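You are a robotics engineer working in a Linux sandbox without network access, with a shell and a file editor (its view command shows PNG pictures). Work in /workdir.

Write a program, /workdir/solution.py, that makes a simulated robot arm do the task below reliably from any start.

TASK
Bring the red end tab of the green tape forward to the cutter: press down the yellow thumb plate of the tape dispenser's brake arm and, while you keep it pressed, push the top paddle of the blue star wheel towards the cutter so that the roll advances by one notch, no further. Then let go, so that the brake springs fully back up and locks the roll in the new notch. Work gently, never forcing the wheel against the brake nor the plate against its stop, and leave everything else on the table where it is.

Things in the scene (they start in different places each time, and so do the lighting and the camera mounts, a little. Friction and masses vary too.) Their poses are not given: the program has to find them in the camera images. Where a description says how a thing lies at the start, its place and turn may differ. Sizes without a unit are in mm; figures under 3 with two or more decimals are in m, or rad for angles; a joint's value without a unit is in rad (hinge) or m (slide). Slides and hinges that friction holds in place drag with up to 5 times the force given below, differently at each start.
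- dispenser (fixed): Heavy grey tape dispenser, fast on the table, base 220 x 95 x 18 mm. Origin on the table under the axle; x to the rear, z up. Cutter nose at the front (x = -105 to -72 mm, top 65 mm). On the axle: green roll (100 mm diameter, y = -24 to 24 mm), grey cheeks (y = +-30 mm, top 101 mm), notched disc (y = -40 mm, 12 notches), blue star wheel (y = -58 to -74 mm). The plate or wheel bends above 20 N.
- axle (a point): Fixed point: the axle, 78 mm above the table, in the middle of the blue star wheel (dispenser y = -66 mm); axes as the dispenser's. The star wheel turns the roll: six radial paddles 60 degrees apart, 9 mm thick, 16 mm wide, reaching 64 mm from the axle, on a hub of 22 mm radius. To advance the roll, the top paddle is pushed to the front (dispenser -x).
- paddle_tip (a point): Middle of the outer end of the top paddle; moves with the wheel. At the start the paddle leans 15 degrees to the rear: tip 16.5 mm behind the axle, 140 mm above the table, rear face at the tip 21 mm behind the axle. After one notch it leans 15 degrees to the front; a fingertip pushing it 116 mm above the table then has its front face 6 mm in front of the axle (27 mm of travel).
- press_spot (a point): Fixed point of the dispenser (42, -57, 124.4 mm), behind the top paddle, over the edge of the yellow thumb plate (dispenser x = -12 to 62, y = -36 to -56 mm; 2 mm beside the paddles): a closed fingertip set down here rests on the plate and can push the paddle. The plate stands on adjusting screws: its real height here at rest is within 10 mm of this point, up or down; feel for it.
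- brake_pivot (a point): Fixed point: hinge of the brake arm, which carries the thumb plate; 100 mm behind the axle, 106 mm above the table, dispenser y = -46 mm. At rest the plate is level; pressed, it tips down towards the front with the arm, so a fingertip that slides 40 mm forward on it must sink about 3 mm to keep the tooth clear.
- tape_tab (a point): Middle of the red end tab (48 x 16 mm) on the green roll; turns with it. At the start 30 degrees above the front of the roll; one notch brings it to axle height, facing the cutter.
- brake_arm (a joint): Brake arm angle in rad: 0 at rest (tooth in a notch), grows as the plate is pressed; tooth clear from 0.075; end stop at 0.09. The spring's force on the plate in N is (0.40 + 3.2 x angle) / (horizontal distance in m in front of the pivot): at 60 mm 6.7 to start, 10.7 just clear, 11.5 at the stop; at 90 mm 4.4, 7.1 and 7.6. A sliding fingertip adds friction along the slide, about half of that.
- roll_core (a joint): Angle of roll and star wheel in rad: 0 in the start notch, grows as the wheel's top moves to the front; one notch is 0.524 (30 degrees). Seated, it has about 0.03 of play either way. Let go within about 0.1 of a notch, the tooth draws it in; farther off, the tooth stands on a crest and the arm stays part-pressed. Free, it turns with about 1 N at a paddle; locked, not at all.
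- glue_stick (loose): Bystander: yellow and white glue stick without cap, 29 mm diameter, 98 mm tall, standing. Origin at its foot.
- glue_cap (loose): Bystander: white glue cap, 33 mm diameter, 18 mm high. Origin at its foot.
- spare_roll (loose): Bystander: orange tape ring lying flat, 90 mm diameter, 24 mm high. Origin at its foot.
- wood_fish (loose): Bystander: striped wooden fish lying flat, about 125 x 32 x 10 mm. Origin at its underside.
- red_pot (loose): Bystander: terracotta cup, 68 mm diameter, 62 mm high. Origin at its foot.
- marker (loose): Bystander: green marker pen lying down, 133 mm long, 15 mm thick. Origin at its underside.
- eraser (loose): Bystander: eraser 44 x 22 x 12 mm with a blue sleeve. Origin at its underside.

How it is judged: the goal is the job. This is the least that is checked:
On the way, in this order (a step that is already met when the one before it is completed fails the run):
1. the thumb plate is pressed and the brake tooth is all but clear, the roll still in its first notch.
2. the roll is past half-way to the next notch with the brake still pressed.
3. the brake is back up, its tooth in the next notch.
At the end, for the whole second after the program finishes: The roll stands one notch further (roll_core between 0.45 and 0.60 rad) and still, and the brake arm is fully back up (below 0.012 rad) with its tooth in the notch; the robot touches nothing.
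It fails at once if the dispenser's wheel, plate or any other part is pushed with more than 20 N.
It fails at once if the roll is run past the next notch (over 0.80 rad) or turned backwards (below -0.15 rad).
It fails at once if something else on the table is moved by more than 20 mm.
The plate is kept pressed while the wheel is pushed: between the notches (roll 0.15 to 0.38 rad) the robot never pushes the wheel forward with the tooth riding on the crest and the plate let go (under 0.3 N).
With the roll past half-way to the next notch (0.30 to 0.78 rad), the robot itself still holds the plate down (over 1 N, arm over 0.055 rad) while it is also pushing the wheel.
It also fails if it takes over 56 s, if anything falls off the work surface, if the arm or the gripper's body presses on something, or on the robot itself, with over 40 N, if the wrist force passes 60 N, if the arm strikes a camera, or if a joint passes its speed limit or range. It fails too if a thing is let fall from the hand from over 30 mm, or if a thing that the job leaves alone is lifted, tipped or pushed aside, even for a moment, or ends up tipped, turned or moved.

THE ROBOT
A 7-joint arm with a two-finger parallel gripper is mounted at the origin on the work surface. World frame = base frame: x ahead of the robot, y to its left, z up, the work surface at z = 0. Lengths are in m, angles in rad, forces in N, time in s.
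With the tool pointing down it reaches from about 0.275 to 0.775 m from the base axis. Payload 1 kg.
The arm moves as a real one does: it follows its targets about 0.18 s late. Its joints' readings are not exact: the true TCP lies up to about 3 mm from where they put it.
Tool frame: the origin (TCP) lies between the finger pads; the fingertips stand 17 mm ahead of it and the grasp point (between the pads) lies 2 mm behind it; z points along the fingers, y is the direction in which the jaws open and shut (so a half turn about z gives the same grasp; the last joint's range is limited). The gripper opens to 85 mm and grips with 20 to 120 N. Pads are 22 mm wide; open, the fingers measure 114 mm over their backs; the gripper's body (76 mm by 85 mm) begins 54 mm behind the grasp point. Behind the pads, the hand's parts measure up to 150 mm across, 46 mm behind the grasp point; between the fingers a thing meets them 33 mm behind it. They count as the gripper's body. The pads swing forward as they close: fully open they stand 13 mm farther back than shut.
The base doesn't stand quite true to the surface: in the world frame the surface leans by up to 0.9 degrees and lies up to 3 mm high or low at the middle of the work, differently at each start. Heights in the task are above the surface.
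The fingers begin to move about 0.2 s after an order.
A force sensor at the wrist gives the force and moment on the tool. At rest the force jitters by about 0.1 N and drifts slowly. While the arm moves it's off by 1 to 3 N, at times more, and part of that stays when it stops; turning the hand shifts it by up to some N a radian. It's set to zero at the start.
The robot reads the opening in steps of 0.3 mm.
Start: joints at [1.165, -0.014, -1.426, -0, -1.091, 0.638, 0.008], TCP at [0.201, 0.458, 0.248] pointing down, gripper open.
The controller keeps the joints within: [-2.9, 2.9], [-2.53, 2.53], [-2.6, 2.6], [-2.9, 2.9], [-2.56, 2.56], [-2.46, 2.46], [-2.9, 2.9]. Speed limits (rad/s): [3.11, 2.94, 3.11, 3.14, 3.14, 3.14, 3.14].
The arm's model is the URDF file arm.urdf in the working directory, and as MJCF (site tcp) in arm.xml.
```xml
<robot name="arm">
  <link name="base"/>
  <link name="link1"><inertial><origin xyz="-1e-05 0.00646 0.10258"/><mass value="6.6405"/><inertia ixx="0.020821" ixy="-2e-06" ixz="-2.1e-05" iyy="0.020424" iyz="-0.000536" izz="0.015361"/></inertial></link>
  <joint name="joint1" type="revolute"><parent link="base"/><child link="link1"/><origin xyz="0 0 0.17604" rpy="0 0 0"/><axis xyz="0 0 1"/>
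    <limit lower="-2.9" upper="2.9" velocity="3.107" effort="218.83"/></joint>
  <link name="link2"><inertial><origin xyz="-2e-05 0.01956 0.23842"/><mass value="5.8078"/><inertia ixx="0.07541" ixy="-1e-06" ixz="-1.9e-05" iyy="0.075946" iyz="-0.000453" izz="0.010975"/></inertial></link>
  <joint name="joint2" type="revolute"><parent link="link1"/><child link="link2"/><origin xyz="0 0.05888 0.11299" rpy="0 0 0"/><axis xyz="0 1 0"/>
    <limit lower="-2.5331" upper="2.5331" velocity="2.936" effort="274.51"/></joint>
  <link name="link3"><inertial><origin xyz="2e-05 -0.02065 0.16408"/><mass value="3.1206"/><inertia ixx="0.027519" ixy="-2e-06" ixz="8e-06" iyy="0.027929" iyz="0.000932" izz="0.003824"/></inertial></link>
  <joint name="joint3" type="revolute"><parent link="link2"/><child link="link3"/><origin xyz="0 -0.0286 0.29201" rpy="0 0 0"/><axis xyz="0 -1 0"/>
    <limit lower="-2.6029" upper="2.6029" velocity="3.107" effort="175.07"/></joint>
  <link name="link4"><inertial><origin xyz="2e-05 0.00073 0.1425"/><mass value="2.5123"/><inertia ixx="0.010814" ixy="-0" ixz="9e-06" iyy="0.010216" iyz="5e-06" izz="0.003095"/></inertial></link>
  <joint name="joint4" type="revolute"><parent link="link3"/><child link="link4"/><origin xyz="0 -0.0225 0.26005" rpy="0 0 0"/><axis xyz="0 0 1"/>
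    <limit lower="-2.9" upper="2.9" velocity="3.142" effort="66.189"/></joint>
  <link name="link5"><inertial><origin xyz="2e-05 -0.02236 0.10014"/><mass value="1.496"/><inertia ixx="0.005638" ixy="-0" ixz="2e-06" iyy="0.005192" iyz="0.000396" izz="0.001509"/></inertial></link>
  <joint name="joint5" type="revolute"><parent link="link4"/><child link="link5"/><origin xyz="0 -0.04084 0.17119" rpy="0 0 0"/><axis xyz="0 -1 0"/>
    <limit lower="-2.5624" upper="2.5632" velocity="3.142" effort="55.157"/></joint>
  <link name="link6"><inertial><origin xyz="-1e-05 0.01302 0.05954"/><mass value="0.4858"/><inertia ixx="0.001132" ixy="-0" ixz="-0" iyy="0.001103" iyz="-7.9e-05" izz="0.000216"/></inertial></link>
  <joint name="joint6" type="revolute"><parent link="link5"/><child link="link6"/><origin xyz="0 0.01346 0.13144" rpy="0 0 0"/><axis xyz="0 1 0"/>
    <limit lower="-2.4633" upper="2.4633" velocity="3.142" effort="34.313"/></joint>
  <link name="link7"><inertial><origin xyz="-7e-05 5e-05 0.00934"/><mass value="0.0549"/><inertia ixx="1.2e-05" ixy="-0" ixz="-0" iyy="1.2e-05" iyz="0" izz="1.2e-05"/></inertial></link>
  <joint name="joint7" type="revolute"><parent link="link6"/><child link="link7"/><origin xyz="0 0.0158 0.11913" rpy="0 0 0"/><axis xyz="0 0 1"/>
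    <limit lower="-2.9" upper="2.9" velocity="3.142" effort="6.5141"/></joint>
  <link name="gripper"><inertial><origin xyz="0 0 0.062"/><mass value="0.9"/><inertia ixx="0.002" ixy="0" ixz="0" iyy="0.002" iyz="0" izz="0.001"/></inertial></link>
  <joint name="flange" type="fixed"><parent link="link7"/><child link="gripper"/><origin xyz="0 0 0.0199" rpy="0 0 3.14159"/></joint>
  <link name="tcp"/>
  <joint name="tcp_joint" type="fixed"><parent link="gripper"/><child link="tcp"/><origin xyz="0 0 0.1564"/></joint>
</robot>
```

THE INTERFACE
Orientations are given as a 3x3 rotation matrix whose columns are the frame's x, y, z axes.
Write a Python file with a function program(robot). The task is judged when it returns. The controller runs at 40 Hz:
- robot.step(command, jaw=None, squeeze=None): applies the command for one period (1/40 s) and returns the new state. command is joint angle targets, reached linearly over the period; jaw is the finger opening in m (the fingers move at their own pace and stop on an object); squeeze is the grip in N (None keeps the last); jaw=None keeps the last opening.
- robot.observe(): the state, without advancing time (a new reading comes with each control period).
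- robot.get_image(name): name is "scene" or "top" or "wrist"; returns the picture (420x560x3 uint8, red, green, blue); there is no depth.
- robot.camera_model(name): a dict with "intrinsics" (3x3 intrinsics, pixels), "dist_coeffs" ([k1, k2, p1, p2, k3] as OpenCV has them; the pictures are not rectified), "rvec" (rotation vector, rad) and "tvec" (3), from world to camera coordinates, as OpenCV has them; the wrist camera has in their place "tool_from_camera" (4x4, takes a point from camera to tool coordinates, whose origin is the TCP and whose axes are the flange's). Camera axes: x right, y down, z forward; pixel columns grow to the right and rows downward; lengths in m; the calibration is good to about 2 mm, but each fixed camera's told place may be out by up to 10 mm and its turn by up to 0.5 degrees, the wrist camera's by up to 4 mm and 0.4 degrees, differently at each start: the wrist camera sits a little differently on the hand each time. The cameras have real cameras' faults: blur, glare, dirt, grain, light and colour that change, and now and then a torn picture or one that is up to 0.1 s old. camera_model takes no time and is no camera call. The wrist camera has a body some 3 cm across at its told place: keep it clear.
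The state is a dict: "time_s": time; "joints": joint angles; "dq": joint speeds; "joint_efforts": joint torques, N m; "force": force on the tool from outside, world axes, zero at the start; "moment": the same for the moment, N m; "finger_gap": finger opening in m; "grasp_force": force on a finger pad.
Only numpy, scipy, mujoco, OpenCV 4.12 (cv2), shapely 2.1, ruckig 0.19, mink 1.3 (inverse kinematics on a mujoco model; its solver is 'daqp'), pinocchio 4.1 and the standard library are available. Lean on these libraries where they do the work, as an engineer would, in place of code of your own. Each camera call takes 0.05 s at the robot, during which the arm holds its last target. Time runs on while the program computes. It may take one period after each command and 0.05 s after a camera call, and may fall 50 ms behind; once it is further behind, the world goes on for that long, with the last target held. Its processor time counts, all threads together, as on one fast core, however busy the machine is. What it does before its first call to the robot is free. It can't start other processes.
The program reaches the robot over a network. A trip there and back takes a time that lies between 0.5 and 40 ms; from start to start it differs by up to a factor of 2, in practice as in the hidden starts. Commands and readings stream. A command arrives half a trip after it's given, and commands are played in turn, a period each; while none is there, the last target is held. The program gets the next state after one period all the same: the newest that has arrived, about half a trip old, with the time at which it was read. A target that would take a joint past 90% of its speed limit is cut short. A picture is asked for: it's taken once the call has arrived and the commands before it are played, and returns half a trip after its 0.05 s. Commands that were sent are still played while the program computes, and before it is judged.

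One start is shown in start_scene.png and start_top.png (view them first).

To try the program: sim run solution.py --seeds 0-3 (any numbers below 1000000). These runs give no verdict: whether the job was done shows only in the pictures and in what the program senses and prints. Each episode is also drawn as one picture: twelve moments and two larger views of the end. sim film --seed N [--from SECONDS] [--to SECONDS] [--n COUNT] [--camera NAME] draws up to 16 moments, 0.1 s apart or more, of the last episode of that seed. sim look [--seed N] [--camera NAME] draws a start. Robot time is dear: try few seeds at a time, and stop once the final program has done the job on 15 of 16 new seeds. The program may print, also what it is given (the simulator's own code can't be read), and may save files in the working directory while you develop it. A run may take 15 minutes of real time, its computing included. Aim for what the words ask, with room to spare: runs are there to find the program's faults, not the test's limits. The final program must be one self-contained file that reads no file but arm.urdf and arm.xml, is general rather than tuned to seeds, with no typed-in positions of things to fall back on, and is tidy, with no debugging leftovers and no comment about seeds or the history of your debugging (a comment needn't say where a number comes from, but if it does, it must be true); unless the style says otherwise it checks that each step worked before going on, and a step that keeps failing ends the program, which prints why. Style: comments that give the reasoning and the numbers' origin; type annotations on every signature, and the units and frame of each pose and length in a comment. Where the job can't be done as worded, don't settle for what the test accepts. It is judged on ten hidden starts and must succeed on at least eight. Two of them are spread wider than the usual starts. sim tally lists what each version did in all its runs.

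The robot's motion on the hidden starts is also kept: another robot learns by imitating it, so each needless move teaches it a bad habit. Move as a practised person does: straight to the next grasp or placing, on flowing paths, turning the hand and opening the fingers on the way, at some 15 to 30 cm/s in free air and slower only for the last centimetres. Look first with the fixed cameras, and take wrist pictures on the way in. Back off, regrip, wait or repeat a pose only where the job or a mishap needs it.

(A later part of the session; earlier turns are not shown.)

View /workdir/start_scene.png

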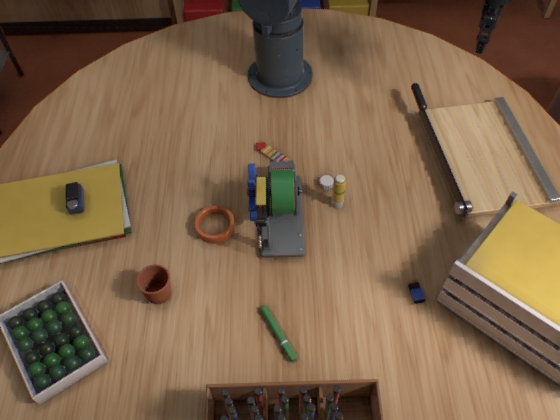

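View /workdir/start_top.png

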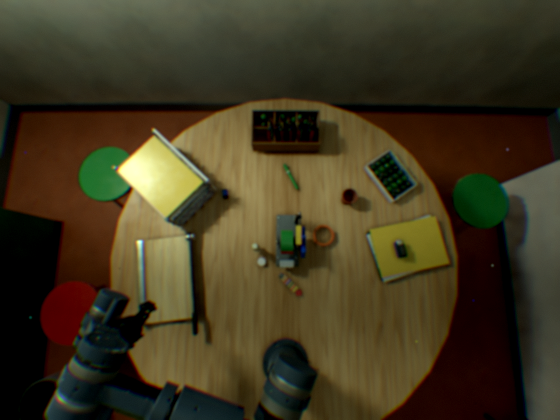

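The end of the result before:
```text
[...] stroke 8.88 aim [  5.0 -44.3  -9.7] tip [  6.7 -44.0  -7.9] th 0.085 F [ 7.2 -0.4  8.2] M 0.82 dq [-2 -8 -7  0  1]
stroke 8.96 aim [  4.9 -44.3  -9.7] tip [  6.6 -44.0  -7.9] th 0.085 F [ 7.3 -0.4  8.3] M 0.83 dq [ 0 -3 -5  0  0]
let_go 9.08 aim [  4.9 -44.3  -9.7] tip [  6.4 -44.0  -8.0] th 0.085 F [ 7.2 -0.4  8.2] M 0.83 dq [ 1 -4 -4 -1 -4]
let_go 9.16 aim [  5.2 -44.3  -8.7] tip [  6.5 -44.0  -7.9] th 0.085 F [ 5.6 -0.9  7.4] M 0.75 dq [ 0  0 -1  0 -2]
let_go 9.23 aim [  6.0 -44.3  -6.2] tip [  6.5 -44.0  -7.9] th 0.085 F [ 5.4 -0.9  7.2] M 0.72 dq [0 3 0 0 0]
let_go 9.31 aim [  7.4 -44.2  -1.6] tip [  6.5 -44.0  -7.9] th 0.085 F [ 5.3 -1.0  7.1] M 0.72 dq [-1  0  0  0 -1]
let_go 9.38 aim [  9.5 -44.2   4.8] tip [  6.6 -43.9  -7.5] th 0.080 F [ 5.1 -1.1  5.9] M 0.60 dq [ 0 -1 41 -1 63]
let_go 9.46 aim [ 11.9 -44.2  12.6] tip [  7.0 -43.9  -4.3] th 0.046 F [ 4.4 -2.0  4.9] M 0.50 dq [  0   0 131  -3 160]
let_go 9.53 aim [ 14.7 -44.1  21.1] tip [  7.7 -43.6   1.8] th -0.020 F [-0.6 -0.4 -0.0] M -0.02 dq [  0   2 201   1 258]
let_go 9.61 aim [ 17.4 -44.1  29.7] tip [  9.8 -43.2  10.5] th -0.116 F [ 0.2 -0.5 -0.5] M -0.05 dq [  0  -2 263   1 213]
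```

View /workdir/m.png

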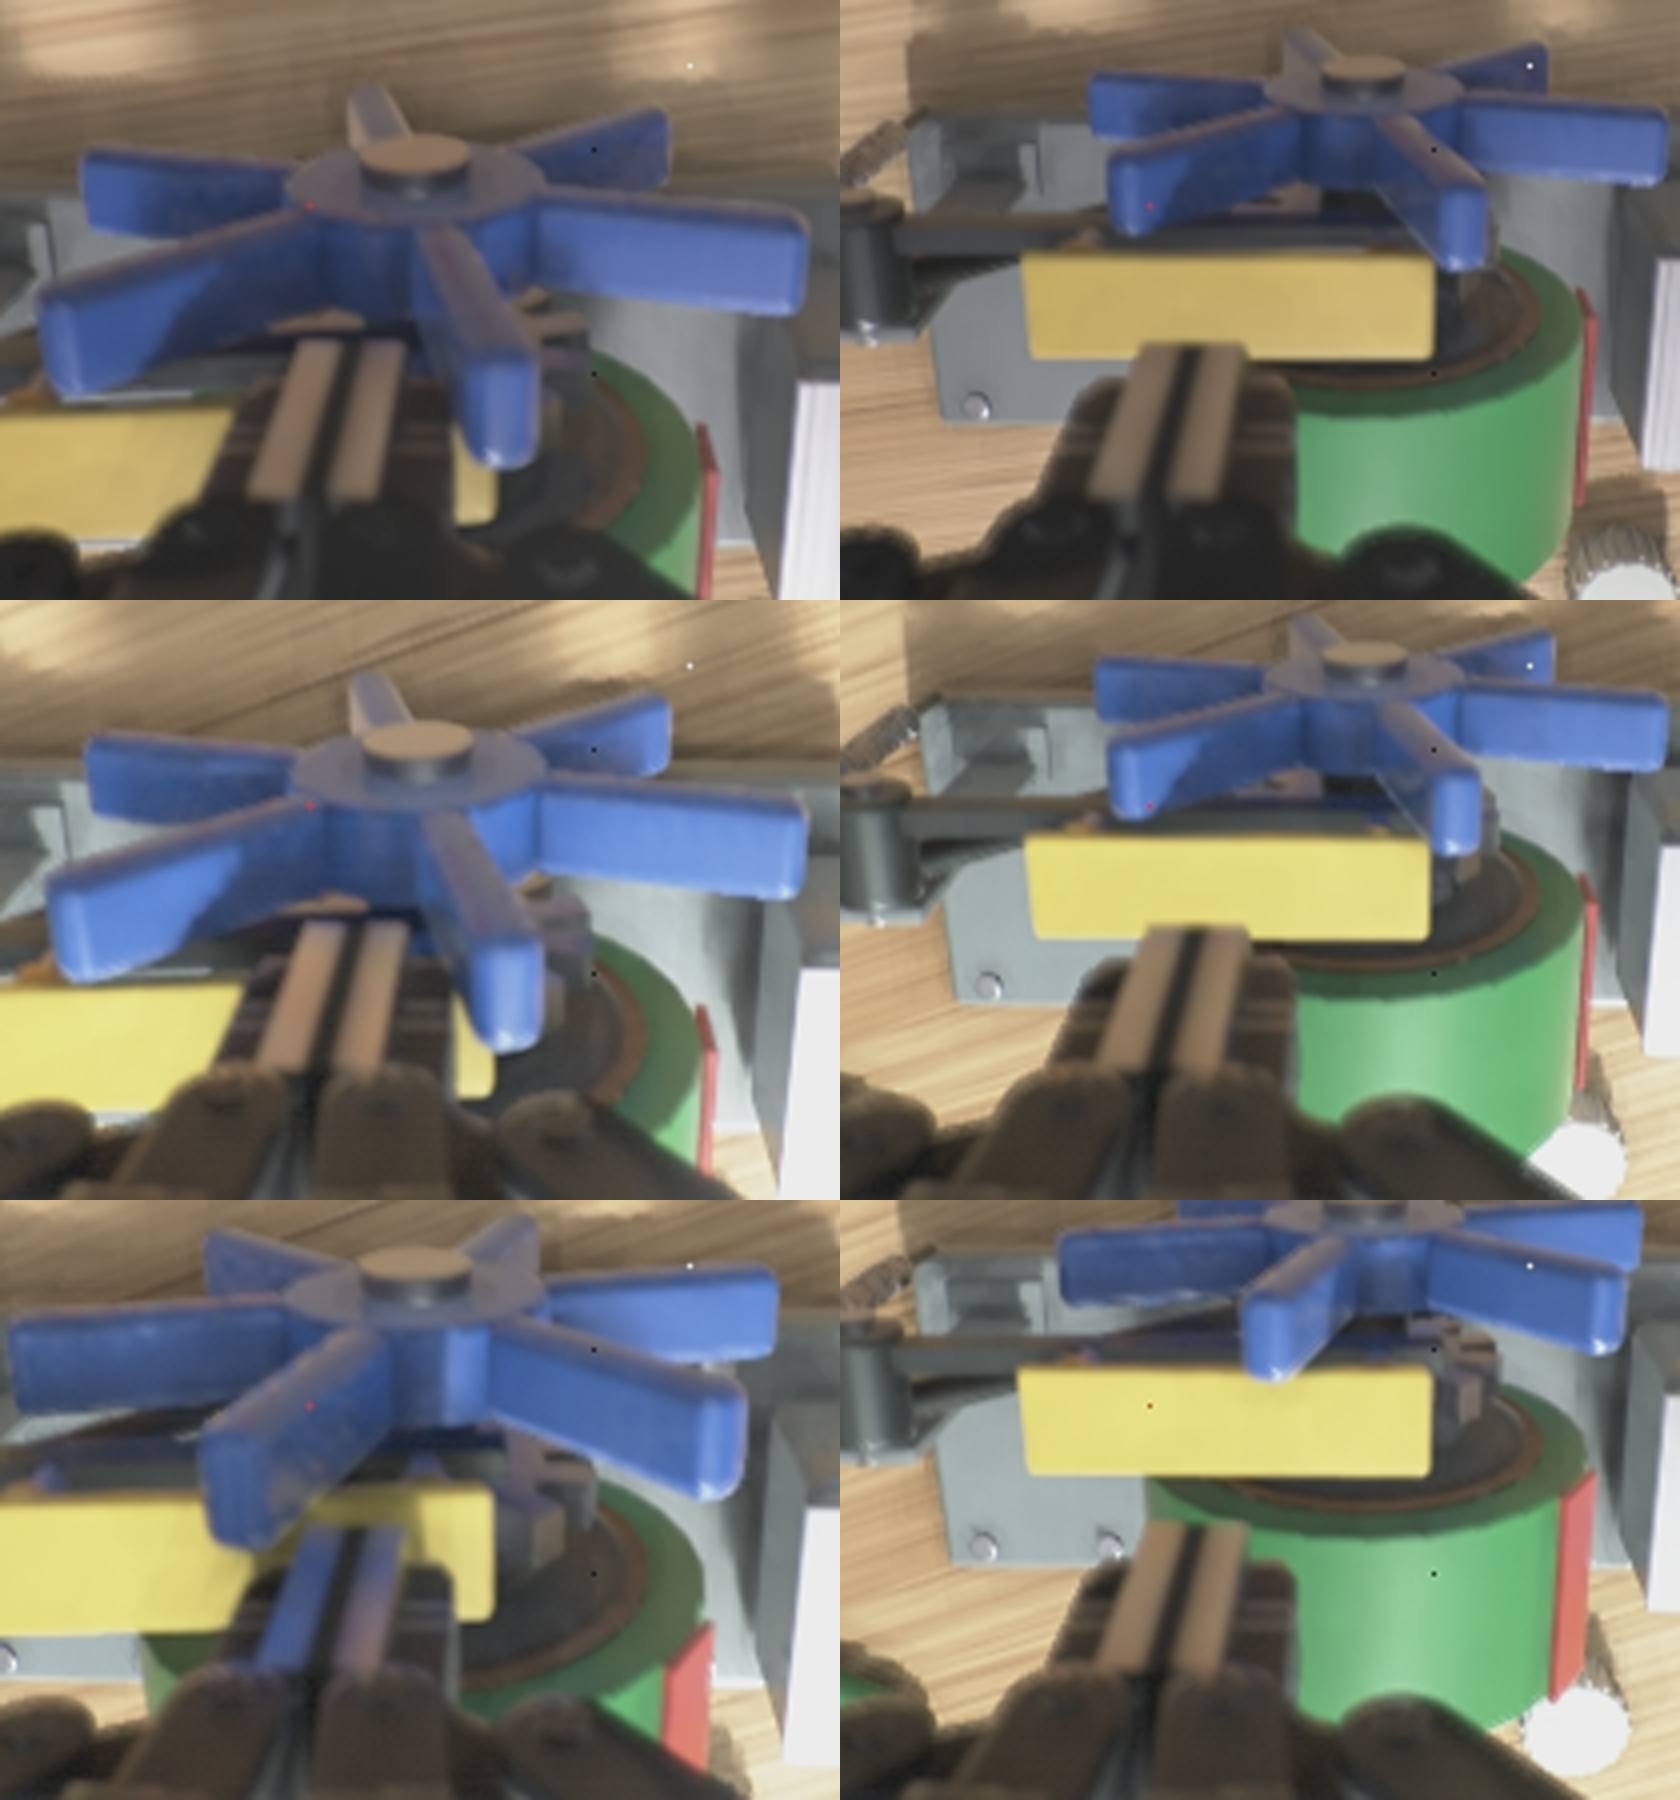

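```bash
cd /workdir; for s in $(seq 100 139); do f=$(sim look --seed $s --camera scene | sed 's/picture: //'); mv $f d/ls_$s.png; done; cat > t4.py <<'E'
exec(open('vis.py').read())
import pickle,glob
np.set_printoptions(precision=3,suppress=True,linewidth=170)
L=pickle.load(open('d/r_8407.pkl','rb')); c=L['imgs'][0][4]; print([s[2]['grasp_force'] for s in L['steps'][::40]])
T=np.eye(4);R=cv2.Rodrigues(c['rvec'])[0];T[:3,:3]=R.T;T[:3,3]=-R.T@c['tvec']
out=[];cr=[]
for f in sorted(glob.glob('d/ls_*')):
    im=cv2.imread(f)[...,::-1].copy(); v=View(im,c['intrinsics'],c['dist_coeffs'],T); sc,s=find_dispenser(v); out.append([sc,*s[[0,1,3]]])
    u,w=v.project(s[:3]+[0,0,.07]).astype(int); z=cv2.resize(im[w-50:w+50,u-50:u+50,::-1],None,fx=2,fy=2)
    for P in marker_points():
        for p in v.project(to_world(s,P)): cv2.circle(z,tuple(((p-[u-50,w-50])*2).astype(int)),1,(0,0,255),-1)
    cr.append(z)
out=np.array(out); print(out.min(0),out.max(0),np.sort(out[:,0]))
cv2.imwrite('m.png',np.vstack([np.hstack(cr[i:i+8]) for i in range(0,40,8)]))
E
python3 t4.py
```

View /workdir/m.png

```text
[0.0, 0.0, 0.0, 0.0, 0.0, 0.0, 3.8237809482961893, 5.239739986136556, 4.365223436616361, 3.705520131625235, 0.0]
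Traceback (most recent call last):
  File "/workdir/t4.py", line 9, in <module>
    u,w=v.project(s[:3]+[0,0,.07]).astype(int); z=cv2.resize(im[w-50:w+50,u-50:u+50,::-1],None,fx=2,fy=2)
                                                  ~~~~~~~~~~^^^^^^^^^^^^^^^^^^^^^^^^^^^^^^^^^^^^^^^^^^^^^
cv2.error: OpenCV(4.12.0) /io/opencv/modules/imgproc/src/resize.cpp:4208: error: (-215:Assertion failed) !ssize.empty() in function 'resize'
```

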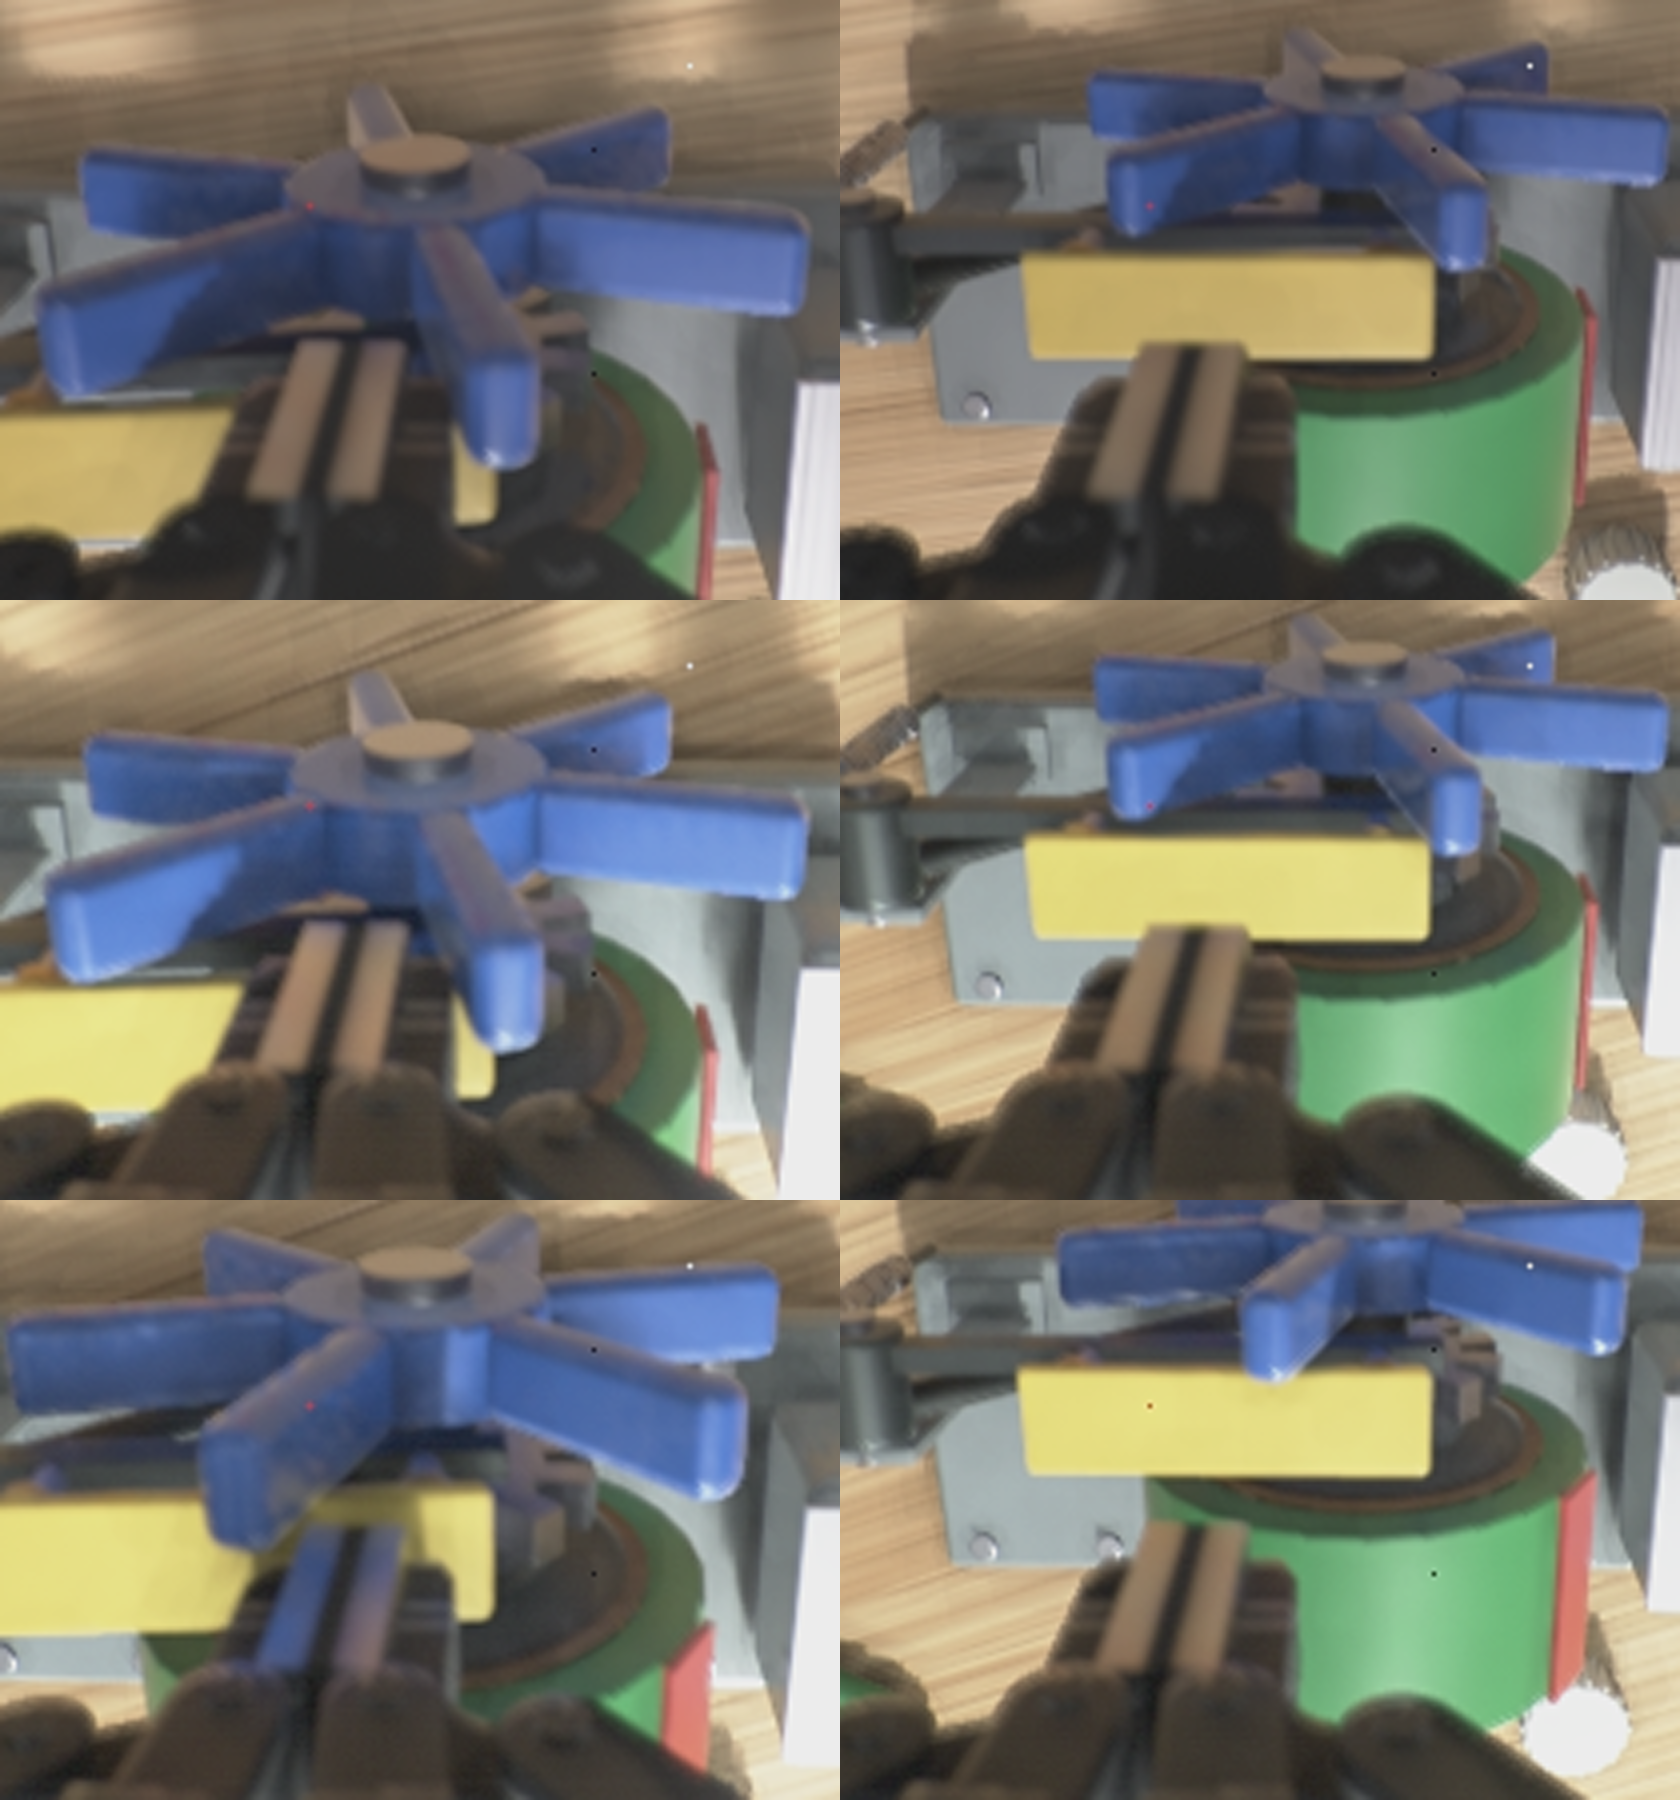

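```bash
cd /workdir; sed -i 's/    u,w=v.project(s\[:3\]+\[0,0,.07\]).astype(int);/    if sc<.8: print(f,sc)\n    u,w=v.project(s[:3]+[0,0,.07]).astype(int) if sc else (280,210);/' t4.py; python3 t4.py
```

View /workdir/m.png

```text
[0.0, 0.0, 0.0, 0.0, 0.0, 0.0, 3.8237809482961893, 5.239739986136556, 4.365223436616361, 3.705520131625235, 0.0]
d/ls_123.png 0.7778510302305222
d/ls_128.png 0.7861739248037338
d/ls_137.png 0.7444703280925751
d/ls_138.png 0.31961428017166327
Traceback (most recent call last):
  File "/workdir/t4.py", line 10, in <module>
    u,w=v.project(s[:3]+[0,0,.07]).astype(int) if sc else (280,210); z=cv2.resize(im[w-50:w+50,u-50:u+50,::-1],None,fx=2,fy=2)
                                                                       ~~~~~~~~~~^^^^^^^^^^^^^^^^^^^^^^^^^^^^^^^^^^^^^^^^^^^^^
cv2.error: OpenCV(4.12.0) /io/opencv/modules/imgproc/src/resize.cpp:4208: error: (-215:Assertion failed) !ssize.empty() in function 'resize'
```

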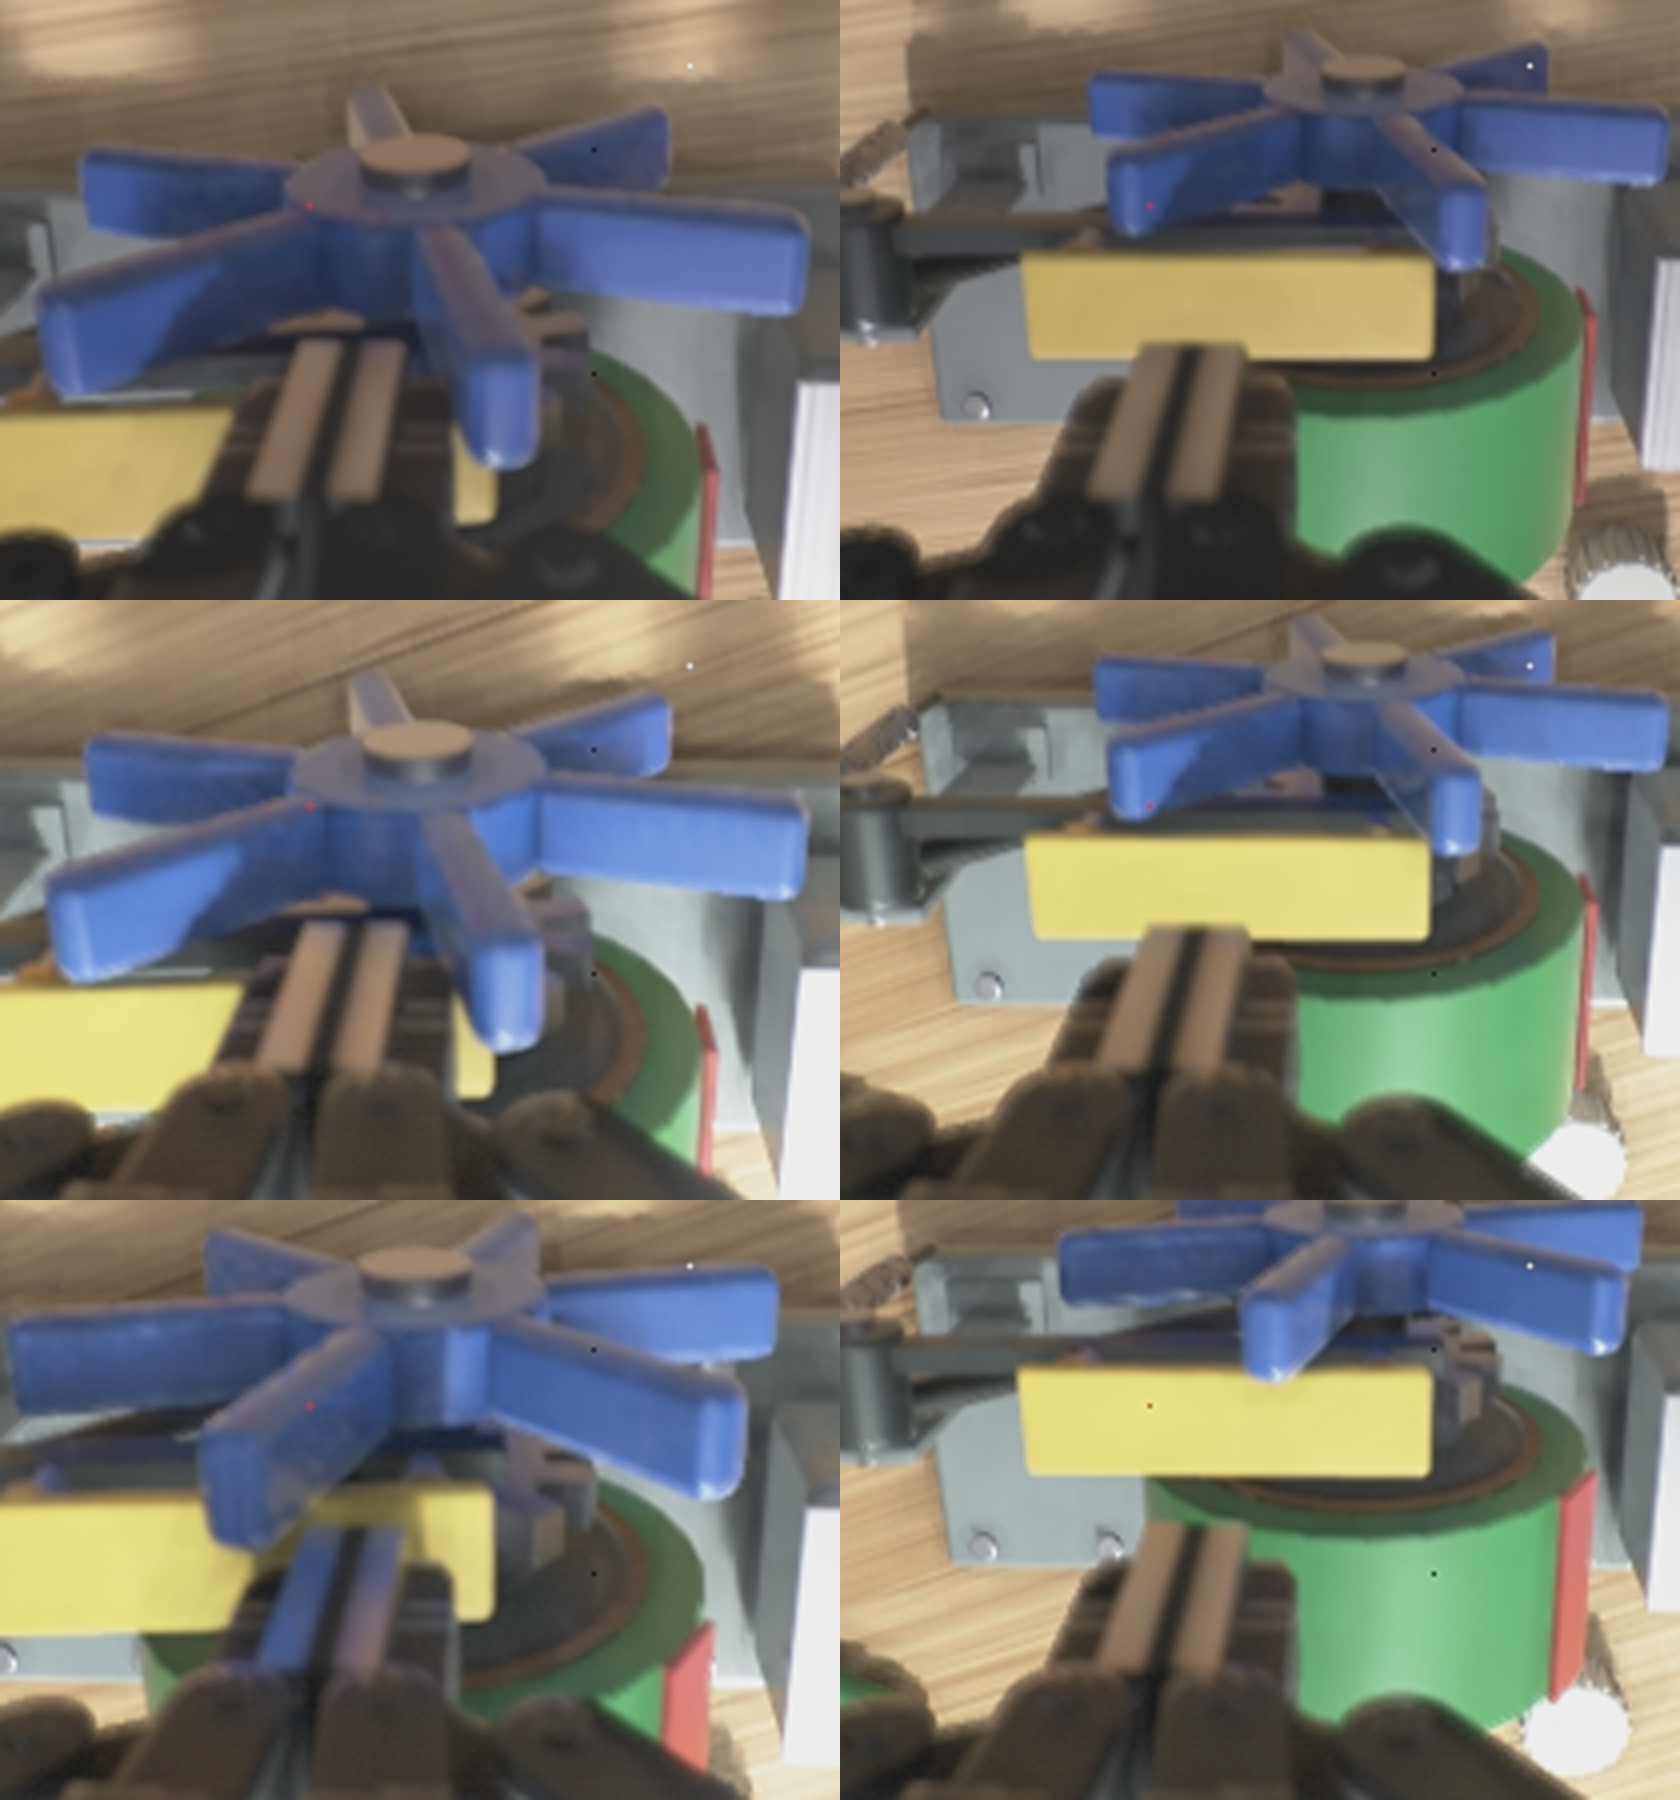

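```bash
cd /workdir; cat > t5.py <<'E'
exec(open('vis.py').read())
r=[]
for s in (123,128,137,138):
    im=cv2.imread(f'd/ls_{s}.png')[...,::-1].copy(); l=colour_likeness(im,1.0)
    r.append(np.vstack([im[...,::-1],(l[[0,2,1]].transpose(1,2,0)*255).astype(np.uint8)])[:,100:480])
cv2.imwrite('m.png',np.hstack(r))
E
python3 t5.py
```

View /workdir/m.png

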